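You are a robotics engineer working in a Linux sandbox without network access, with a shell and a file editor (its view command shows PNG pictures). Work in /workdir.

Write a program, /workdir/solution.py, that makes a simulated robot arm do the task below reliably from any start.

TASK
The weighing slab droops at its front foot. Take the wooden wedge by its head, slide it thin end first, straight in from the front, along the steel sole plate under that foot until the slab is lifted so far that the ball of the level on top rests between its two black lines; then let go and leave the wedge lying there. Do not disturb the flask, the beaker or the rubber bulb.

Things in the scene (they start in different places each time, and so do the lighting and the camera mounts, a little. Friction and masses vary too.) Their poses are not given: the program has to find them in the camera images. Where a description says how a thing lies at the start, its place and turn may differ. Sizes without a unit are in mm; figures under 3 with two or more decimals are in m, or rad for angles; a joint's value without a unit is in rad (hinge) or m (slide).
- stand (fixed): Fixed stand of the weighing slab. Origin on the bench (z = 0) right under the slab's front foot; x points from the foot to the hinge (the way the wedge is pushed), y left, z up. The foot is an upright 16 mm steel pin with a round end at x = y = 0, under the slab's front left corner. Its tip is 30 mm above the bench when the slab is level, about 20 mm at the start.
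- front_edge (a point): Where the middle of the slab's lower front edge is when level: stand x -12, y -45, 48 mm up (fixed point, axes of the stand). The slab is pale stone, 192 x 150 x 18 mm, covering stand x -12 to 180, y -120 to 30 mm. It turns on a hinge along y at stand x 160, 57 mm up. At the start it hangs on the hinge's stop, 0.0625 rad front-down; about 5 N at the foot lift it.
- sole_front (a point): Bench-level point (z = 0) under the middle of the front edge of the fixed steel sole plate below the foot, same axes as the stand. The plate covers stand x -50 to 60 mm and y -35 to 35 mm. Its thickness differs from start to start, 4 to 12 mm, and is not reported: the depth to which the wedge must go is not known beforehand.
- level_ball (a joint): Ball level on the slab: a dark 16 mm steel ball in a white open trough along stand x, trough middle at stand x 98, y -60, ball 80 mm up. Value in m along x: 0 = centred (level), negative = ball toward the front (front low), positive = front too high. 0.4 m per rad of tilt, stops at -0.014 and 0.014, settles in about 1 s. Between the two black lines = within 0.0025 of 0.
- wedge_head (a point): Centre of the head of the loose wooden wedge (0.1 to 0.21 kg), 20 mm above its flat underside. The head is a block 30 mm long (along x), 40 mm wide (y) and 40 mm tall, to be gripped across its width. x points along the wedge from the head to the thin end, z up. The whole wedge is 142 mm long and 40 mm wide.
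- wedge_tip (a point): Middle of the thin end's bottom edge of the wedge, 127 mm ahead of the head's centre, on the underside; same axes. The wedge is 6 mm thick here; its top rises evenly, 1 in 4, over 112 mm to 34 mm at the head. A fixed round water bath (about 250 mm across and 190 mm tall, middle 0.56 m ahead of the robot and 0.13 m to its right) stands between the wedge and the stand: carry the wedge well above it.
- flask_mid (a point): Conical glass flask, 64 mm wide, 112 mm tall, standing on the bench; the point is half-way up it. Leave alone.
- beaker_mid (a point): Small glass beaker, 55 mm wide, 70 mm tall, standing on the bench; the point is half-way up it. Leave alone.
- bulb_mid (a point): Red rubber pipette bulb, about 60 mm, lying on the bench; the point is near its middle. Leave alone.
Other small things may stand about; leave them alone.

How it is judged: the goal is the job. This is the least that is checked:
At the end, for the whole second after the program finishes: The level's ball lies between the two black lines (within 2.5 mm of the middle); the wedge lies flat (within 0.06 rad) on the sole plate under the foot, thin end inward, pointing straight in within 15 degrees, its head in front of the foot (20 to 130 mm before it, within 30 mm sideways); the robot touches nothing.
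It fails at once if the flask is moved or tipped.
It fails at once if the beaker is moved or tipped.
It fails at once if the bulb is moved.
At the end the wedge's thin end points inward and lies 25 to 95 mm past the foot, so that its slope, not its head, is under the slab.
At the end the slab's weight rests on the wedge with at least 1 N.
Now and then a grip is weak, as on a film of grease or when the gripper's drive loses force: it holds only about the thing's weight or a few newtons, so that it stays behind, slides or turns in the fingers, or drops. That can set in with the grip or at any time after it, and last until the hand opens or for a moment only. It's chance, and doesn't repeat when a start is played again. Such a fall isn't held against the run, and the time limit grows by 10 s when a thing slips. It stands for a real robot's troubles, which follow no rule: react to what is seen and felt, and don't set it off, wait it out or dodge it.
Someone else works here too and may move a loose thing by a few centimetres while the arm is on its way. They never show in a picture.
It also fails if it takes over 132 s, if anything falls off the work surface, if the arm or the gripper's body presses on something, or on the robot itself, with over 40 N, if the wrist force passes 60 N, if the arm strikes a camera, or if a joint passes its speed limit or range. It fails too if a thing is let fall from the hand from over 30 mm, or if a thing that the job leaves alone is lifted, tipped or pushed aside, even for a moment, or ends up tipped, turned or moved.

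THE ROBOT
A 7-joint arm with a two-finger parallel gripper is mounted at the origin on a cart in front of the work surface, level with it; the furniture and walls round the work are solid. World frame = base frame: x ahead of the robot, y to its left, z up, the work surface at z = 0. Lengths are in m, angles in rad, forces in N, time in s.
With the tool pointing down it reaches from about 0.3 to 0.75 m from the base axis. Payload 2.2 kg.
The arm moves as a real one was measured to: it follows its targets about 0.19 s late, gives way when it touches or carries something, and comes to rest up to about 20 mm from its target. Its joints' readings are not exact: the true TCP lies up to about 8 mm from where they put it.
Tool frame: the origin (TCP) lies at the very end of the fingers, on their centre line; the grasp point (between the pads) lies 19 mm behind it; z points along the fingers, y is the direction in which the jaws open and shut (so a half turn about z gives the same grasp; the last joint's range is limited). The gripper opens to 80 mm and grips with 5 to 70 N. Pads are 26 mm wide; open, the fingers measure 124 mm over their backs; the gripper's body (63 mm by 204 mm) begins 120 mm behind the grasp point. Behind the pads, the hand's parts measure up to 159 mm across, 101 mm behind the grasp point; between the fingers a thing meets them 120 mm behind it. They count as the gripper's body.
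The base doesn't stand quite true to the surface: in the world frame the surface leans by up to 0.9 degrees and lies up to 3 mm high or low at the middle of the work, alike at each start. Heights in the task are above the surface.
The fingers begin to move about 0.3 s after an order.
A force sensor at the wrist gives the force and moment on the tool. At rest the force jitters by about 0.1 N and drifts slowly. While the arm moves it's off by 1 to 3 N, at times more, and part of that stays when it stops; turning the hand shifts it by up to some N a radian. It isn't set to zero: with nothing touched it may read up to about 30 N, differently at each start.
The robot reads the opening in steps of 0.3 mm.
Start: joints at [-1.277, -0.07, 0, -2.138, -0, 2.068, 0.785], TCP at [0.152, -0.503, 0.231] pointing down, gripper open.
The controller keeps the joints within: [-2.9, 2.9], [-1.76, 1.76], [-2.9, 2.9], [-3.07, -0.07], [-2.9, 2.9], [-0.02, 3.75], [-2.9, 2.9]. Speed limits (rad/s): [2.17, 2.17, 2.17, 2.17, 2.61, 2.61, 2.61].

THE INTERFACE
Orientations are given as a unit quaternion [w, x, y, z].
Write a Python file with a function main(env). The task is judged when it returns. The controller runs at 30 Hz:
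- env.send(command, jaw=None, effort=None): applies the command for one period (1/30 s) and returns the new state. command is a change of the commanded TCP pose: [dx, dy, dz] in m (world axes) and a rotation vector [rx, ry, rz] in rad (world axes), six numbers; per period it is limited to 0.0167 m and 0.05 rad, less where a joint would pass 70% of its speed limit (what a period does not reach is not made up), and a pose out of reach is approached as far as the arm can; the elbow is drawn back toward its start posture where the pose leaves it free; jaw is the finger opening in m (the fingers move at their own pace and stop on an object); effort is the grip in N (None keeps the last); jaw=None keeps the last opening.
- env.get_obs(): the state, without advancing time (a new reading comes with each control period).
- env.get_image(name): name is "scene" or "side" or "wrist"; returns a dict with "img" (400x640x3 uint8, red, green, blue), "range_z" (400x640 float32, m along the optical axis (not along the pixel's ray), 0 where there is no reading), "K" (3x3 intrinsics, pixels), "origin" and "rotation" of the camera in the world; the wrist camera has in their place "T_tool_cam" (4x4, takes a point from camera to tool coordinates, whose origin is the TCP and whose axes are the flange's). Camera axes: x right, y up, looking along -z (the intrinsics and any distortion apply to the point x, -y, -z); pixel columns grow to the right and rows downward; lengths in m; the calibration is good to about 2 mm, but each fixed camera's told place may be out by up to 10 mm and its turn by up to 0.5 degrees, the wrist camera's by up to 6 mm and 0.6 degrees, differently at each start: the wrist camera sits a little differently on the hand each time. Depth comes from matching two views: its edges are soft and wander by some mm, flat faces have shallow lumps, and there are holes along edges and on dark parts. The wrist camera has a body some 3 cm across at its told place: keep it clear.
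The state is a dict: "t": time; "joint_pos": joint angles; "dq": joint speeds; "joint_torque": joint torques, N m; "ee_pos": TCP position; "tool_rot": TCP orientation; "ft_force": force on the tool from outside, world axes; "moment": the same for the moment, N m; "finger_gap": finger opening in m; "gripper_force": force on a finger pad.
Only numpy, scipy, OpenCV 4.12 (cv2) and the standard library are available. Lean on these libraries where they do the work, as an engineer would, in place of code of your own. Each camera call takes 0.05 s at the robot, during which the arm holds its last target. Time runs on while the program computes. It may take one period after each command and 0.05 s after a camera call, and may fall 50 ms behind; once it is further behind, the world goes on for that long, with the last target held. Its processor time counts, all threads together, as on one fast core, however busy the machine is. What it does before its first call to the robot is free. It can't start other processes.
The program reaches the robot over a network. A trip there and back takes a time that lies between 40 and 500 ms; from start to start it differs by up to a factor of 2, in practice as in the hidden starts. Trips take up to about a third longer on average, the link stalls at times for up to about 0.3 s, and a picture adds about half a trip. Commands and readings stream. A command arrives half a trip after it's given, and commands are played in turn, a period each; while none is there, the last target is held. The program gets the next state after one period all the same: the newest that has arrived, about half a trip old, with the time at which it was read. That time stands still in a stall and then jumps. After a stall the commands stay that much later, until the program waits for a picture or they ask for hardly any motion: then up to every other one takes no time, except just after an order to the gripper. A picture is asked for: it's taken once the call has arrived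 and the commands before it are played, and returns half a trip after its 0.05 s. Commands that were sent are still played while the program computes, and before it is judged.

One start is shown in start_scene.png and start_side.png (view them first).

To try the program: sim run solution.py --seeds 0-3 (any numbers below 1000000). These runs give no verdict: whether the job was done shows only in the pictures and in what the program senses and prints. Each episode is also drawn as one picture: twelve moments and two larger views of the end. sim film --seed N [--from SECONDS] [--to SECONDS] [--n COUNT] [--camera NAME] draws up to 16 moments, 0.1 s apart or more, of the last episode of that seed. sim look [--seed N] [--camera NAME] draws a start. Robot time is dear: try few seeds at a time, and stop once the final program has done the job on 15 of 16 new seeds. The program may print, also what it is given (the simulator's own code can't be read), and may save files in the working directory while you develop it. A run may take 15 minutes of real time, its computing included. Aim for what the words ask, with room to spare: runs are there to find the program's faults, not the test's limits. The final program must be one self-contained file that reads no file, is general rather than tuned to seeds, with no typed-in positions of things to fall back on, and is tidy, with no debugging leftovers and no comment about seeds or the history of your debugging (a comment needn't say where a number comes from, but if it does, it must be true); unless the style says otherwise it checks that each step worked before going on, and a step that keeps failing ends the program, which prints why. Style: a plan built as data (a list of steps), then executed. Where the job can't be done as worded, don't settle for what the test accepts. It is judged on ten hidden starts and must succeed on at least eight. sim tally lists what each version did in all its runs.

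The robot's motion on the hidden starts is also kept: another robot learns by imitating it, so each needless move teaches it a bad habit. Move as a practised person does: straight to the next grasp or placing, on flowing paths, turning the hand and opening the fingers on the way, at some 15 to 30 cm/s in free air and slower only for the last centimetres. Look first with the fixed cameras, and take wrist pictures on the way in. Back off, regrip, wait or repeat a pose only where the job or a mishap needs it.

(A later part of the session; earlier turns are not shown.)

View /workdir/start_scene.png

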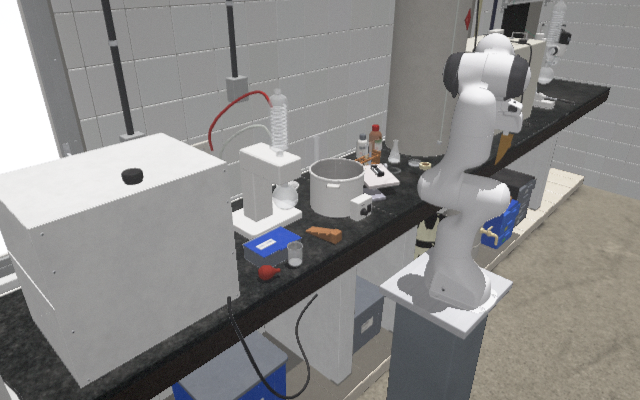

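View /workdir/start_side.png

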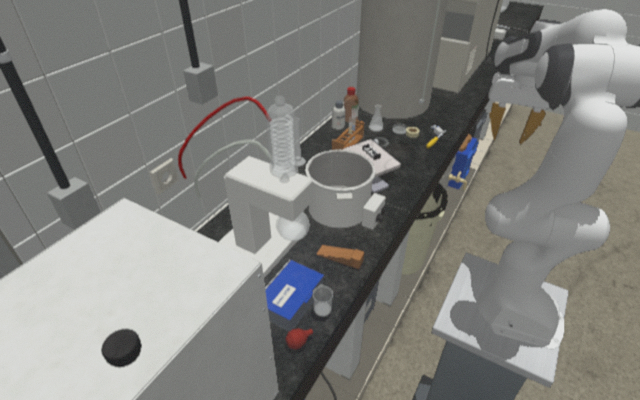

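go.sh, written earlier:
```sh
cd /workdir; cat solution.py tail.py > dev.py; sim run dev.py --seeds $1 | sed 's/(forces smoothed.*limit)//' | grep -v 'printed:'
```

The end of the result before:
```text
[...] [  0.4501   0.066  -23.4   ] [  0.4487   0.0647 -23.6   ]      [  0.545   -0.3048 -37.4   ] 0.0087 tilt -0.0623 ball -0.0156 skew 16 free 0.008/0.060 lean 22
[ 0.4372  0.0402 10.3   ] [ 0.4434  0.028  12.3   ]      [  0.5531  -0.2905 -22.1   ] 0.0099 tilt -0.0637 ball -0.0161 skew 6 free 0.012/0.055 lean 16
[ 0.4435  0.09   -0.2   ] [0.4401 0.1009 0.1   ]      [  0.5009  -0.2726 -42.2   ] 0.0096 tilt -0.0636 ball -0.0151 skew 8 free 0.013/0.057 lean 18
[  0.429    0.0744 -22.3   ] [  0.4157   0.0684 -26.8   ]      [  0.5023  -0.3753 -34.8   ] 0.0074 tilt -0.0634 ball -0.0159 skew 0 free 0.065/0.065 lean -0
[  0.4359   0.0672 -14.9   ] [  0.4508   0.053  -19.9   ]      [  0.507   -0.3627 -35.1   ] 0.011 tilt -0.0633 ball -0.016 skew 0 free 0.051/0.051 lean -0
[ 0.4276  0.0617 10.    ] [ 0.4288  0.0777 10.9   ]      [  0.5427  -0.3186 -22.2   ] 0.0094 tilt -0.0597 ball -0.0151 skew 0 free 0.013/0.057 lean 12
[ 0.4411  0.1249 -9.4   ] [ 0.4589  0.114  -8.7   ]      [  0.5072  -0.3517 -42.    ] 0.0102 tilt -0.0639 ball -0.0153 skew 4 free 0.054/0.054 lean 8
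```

```bash
cd /workdir; sh go.sh 0-2; sh go.sh 6
```

```text
seed 0: ran (107.63 s, 0.19 s of it while the program computed)
  peaks : {'wrist_N': 15.95, 'joint_speed': 0.38}
    3.7 inspect stand [ 544.9 -370.5] -43 t 8.6 delay 0.63
    7.3 approach wedge [446.9  78.5  -0.1] [20.6 -0.2 -0.7]
    15.4 check grip hold [ 3.9  1.  18. ] [  0.4 -15.4  -0.9]
    19.3 slide in skew 10 depth 55/60
    19.3 lean from bath hold [ 3.9  1.  18. ] [  0.4 -15.4  -0.9]
       meas 20.3 rem 7.7 tiltrem 39.5 d 52.8 footy 11.4 dz 0.1 ypr [ 8.4 -0.6 -0. ] F [-0.6 -2.8 -0.6] gap 37.5
       meas 22.6 rem 2.4 tiltrem 39.7 d 58.0 footy 11.7 dz 0.4 ypr [8.4 0.3 0. ] F [-0.8 -4.9 -0. ] gap 37.8
       meas 24.1 rem 2.2 tiltrem 39.7 d 58.2 footy 11.7 dz -0.0 ypr [ 8.8 -0.2 -0.8] F [-1.6 -7.3  0.6] gap 37.8
       meas 25.6 rem 2.2 tiltrem 39.6 d 58.2 footy 11.6 dz 0.3 ypr [ 8.7  0.2 -0.4] F [-2.1 -9.5  1. ] gap 37.8
       meas 27.3 rem 2.2 tiltrem 39.7 d 58.3 footy 11.2 dz 0.3 ypr [ 9.   0.1 -0.3] F [ -2.8 -11.5   1.8] gap 37.8
       meas 28.8 rem 1.8 tiltrem 39.7 d 58.7 footy 10.9 dz 0.0 ypr [ 8.8 -0.2  0.1] F [ -3.3 -13.4   2.2] gap 37.8
       meas 30.4 rem 1.7 tiltrem 39.6 d 58.8 footy 10.7 dz 0.0 ypr [ 8.6 -0.3  0.3] F [ -3.8 -15.5   2.6] gap 37.8
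    33.8 check level 
    'check level': the ball rests -15.0 mm off the middle.
    'retake': the fingers missed the wedge's head.
    50.7 approach wedge [ 482.6 -289.6    0. ] [-67.8   0.    0. ]
    'approach wedge': the wedge is not found lying on its underside.
    'search': the wedge already lies under the slab.
    'level slab': the wedge is passing beside the foot.
    65.6 check grip hold [ 1.6  2.9 19.2] [ -0.9 -11.9  12.9]
    70.0 slide in skew 2 depth 55/60
    70.0 lean from bath hold [ 1.6  2.9 19.2] [ -0.9 -11.9  12.9]
       meas 70.9 rem 20.2 tiltrem 22.0 d 40.3 footy -1.7 dz 0.3 ypr [ 4.1  0.1 -0.2] F [-5.3  0.5  3.6] gap 41.3
       meas 73.7 rem 0.7 tiltrem 1.6 d 59.7 footy 3.3 dz 0.1 ypr [ 2.6  0.1 -0.5] F [-5.3  0.4  3.1] gap 41.6
    77.3 check level 
    'check level': the ball rests -3.1 mm off the middle.
       meas 84.7 rem 6.0 tiltrem 1.7 d 58.7 footy 3.2 dz 0.3 ypr [ 3.1  0.4 -0.1] F [-0.4  0.4  0.7] gap 41.3
       meas 87.1 rem 6.5 tiltrem 1.9 d 58.2 footy 3.0 dz 0.2 ypr [1.8 0.2 0.1] F [-0.2 -1.   1. ] gap 41.3
       meas 89.3 rem 6.6 tiltrem 2.1 d 58.1 footy 3.1 dz 0.3 ypr [-1.6  0.5 -1. ] F [-0.1 -1.1  0.9] gap 41.6
    'level slab': the fingers slid along the wedge.
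       meas 91.8 rem 5.6 tiltrem 2.1 d 59.1 footy 2.7 dz 0.1 ypr [-2.4 -0.1 -0.3] F [0.1 0.2 0.2] gap 56.1
       meas 96.5 rem 7.6 tiltrem 2.4 d 57.1 footy 2.9 dz 0.3 ypr [-1.3  0.3 -0.3] F [0.1 0.5 0.3] gap 40.6
       meas 102.4 rem 1.7 tiltrem -3.1 d 63.0 footy -0.8 dz 0.4 ypr [0.5 0.5 0.5] F [-4.5 -0.3  0.4] gap 40.6
    Done: the ball rests -1.5 mm from the middle.
    105.9 check level 
    log 80586 room 0.000 at 31.4 q4 -2.85 q5 0.73 q6 3.09 q7 1.87
seed 1: ran (90.7 s, 0.28 s of it while the program computed)
  peaks : {'wrist_N': 9.04, 'joint_speed': 0.55}
    3.1 inspect stand [ 546.9 -301.7] -21 t 10.8 delay 0.49
    6.4 approach wedge [413.1  99.8   0. ] [-6.8  0.2 -0.1]
    13.5 check grip hold [ 3.4 -0.5 15.2] [  1.1 -14.6  -0.4]
    16.6 slide in skew 2 depth 10/52
       meas 17.7 rem 71.0 tiltrem 40.8 d -19.1 footy 6.4 dz 2.5 ypr [ 0.7 -1.7 -0.2] F [-0.   0.2  1.6] gap 56.1
    23.9 lean from bath hold [ 4.  0. 22.] [ -2.8 -11.2  14.3]
       meas 24.5 rem 70.8 tiltrem 28.6 d -18.9 footy -4.6 dz 12.1 ypr [0.9 0.8 0.6] F [-5.3 -0.8  6.2] gap 35.6
    'level slab': the fingers slid along the wedge.
       meas 26.4 rem 70.9 tiltrem 29.2 d -19.0 footy -4.6 dz 13.1 ypr [0.6 1.4 0.3] F [ 0.2 -0.5  1.6] gap 56.1
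    'regrip': the fingers missed the wedge's head.
    'search': the wedge already lies under the slab.
       meas 42.2 rem 9.5 tiltrem 13.4 d 42.4 footy -2.8 dz -0.7 ypr [ 1.1 -0.2 -0.2] F [-4.9  0.7  2.8] gap 41.3
       meas 43.9 rem -0.5 tiltrem 3.1 d 52.4 footy -1.1 dz -0.4 ypr [0.7 0.2 0.1] F [-4.3  0.6  2.3] gap 41.3
    46.8 check level 
    'check level': the ball rests -2.5 mm off the middle.
       meas 51.9 rem 26.5 tiltrem 2.9 d 30.0 footy -1.2 dz 7.8 ypr [ 1.   2.9 -0. ] F [ 0.1 -0.5 -0.2] gap 40.0
    'level slab': the fingers slid along the wedge.
       meas 53.7 rem 26.4 tiltrem 2.8 d 30.0 footy -1.0 dz 7.6 ypr [ 0.8  2.4 -0.1] F [-0.1 -0.4  0.1] gap 56.1
       meas 59.9 rem 26.7 tiltrem -3.7 d 29.7 footy -2.2 dz 10.0 ypr [ 1.8  3.2 -0.2] F [-4.6 -0.3  1.5] gap 37.8
       meas 61.9 rem 10.0 tiltrem -30.1 d 46.5 footy -3.3 dz 10.6 ypr [2.6 1.4 0.8] F [-5.6 -0.6  6.4] gap 37.8
    'level slab': the fingers slid along the wedge.
       meas 63.8 rem 5.9 tiltrem -30.3 d 50.5 footy -2.8 dz 11.0 ypr [ 2.7  3.5 -0.4] F [ 0.2 -0.6  0.1] gap 56.1
    'regrip': the fingers missed the wedge's head.
    'search': the wedge already lies under the slab.
       meas 78.6 rem -28.1 tiltrem -30.4 d 84.5 footy -2.8 dz -0.5 ypr [1.  0.4 0.8] F [-1.9 -0.   0.4] gap 42.2
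       meas 82.0 rem 9.5 tiltrem 8.2 d 46.9 footy 0.6 dz -0.4 ypr [0.1 0.3 0.6] F [ 1.4 -0.4  1.6] gap 41.9
       meas 86.1 rem 0.3 tiltrem -1.2 d 56.1 footy -1.3 dz -0.3 ypr [ 1.9  0.2 -1.9] F [-4.9 -0.2  1.6] gap 41.9
    Done: the ball rests -1.0 mm from the middle.
    89.0 check level 
    log 98379 room 0.011 at 77.9 q4 -2.90 q5 0.90 q6 3.02 q7 1.93
seed 2: ran (89.81 s, 0.37 s of it while the program computed)
  peaks : {'wrist_N': 5.15, 'joint_speed': 0.54}; upsets: ['wedge was moved 19 mm at 6.0 s']
    3.6 inspect stand [ 490.5 -278.4] -43 t 10.6 delay 0.61
    6.9 approach wedge [469.   74.5  -0.2] [-22.1  -0.2  -0.7]
    14.3 check grip hold [ 4.9  0.1 16.2] [  1.3 -15.5   0.2]
    17.5 slide in skew 4 depth 11/52
       meas 19.3 rem 44.3 tiltrem 39.6 d 8.1 footy 9.7 dz -2.3 ypr [ 2.1 -1.7 -0.9] F [-0.   0.1  1.2] gap 56.1
    26.6 lean from bath hold [ 4.  0. 22.] [ -2.8 -11.2  14.3]
       meas 27.6 rem 16.8 tiltrem 17.2 d 35.6 footy -8.3 dz 0.7 ypr [4.5 0.1 2.7] F [-3.2 -0.1  0.5] gap 41.0
       meas 32.0 rem 0.8 tiltrem 0.8 d 51.7 footy -3.0 dz 0.6 ypr [ 1.3 -0.   1. ] F [-3.5  0.8  0.4] gap 41.0
    35.6 check level 
    'check level': the ball rests -2.6 mm off the middle.
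       meas 43.0 rem 4.5 tiltrem 3.3 d 51.4 footy -1.3 dz -0.4 ypr [ 1.2 -0.2 -0.5] F [-0.7 -0.3  0.4] gap 41.0
       meas 48.7 rem 1.5 tiltrem 0.4 d 54.3 footy -1.4 dz -0.4 ypr [ 0.  -0.3  0.2] F [-3.9  1.2  2.2] gap 40.6
    52.2 check level 
    'check level': the ball rests -2.4 mm off the middle.
       meas 59.5 rem 4.1 tiltrem 0.4 d 54.1 footy -0.7 dz -0.2 ypr [ 0.6  0.1 -0.4] F [-0.8 -0.3  0.4] gap 41.0
       meas 64.0 rem -0.3 tiltrem -4.5 d 58.4 footy -0.6 dz 0.0 ypr [0.2 0.1 0.1] F [-4.   0.1  2.7] gap 41.0
    67.5 check level 
    'check level': the ball rests +3.2 mm off the middle.
       meas 74.6 rem -5.0 tiltrem -4.2 d 58.3 footy -0.3 dz -0.0 ypr [ 1.4  0.1 -0.7] F [-1.1 -0.3  1. ] gap 40.6
       meas 79.2 rem 8.8 tiltrem 9.9 d 44.5 footy 0.4 dz -0.1 ypr [0.7 0.2 0.1] F [ 1.  -0.2  1.7] gap 40.6
       meas 84.5 rem 1.7 tiltrem 2.4 d 51.7 footy -4.1 dz -0.1 ypr [0.5 0.1 0.9] F [-4.1 -0.9  1.8] gap 40.6
    88.0 check level 
    Giving up: 'check level' keeps failing: the ball rests -2.7 mm off the middle.
    log 104547 room 0.005 at 40.5 q4 -2.91 q5 0.86 q6 3.10 q7 2.08
seed 0 drawn, picture: /workdir/pics/film_31_0.png
seed 1 drawn, picture: /workdir/pics/film_31_1.png
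seed 2 drawn, picture: /workdir/pics/film_31_2.png
3 run
seed 6: ran (37.13 s, 0.1 s of it while the program computed)
  peaks : {'wrist_N': 4.82, 'joint_speed': 0.44}
    3.0 inspect stand [ 469.  -419.5] -34 t 9.5 delay 0.55
    6.3 approach wedge [421.9  50.   -0.3] [-23.4  -0.4  -0.6]
    14.0 check grip hold [ 4.5 -0.  15.5] [  0.6 -15.4  -0.7]
    18.0 slide in skew 0 depth 52/57
    18.0 lean from bath hold [ 4.5 -0.  15.5] [  0.6 -15.4  -0.7]
       meas 18.8 rem 14.7 tiltrem 15.0 d 42.4 footy 3.0 dz 0.2 ypr [-2.   0.1 -1.2] F [-3.3 -0.1  0.6] gap 37.8
       meas 21.2 rem -0.9 tiltrem -0.1 d 58.0 footy -0.6 dz -0.1 ypr [-0.3 -0.3 -0.3] F [-3.3  0.   0.3] gap 37.8
    23.9 check level 
    'check level': the ball rests -2.7 mm off the middle.
       meas 29.7 rem 4.5 tiltrem 0.4 d 57.8 footy -1.0 dz -0.2 ypr [-0.3 -0.1 -0.2] F [-1.  -0.3  0.9] gap 37.8
       meas 32.8 rem -1.3 tiltrem -5.3 d 63.6 footy 1.5 dz -0.1 ypr [-0.4  0.  -0.5] F [-4.1  1.   2.8] gap 37.8
    Done: the ball rests -1.3 mm from the middle.
    35.6 check level 
    log 81908 room 0.082 at 11.2 q4 -2.86 q5 0.87 q6 3.04 q7 2.11
seed 6 drawn, picture: /workdir/pics/film_32_6.png
1 run
```

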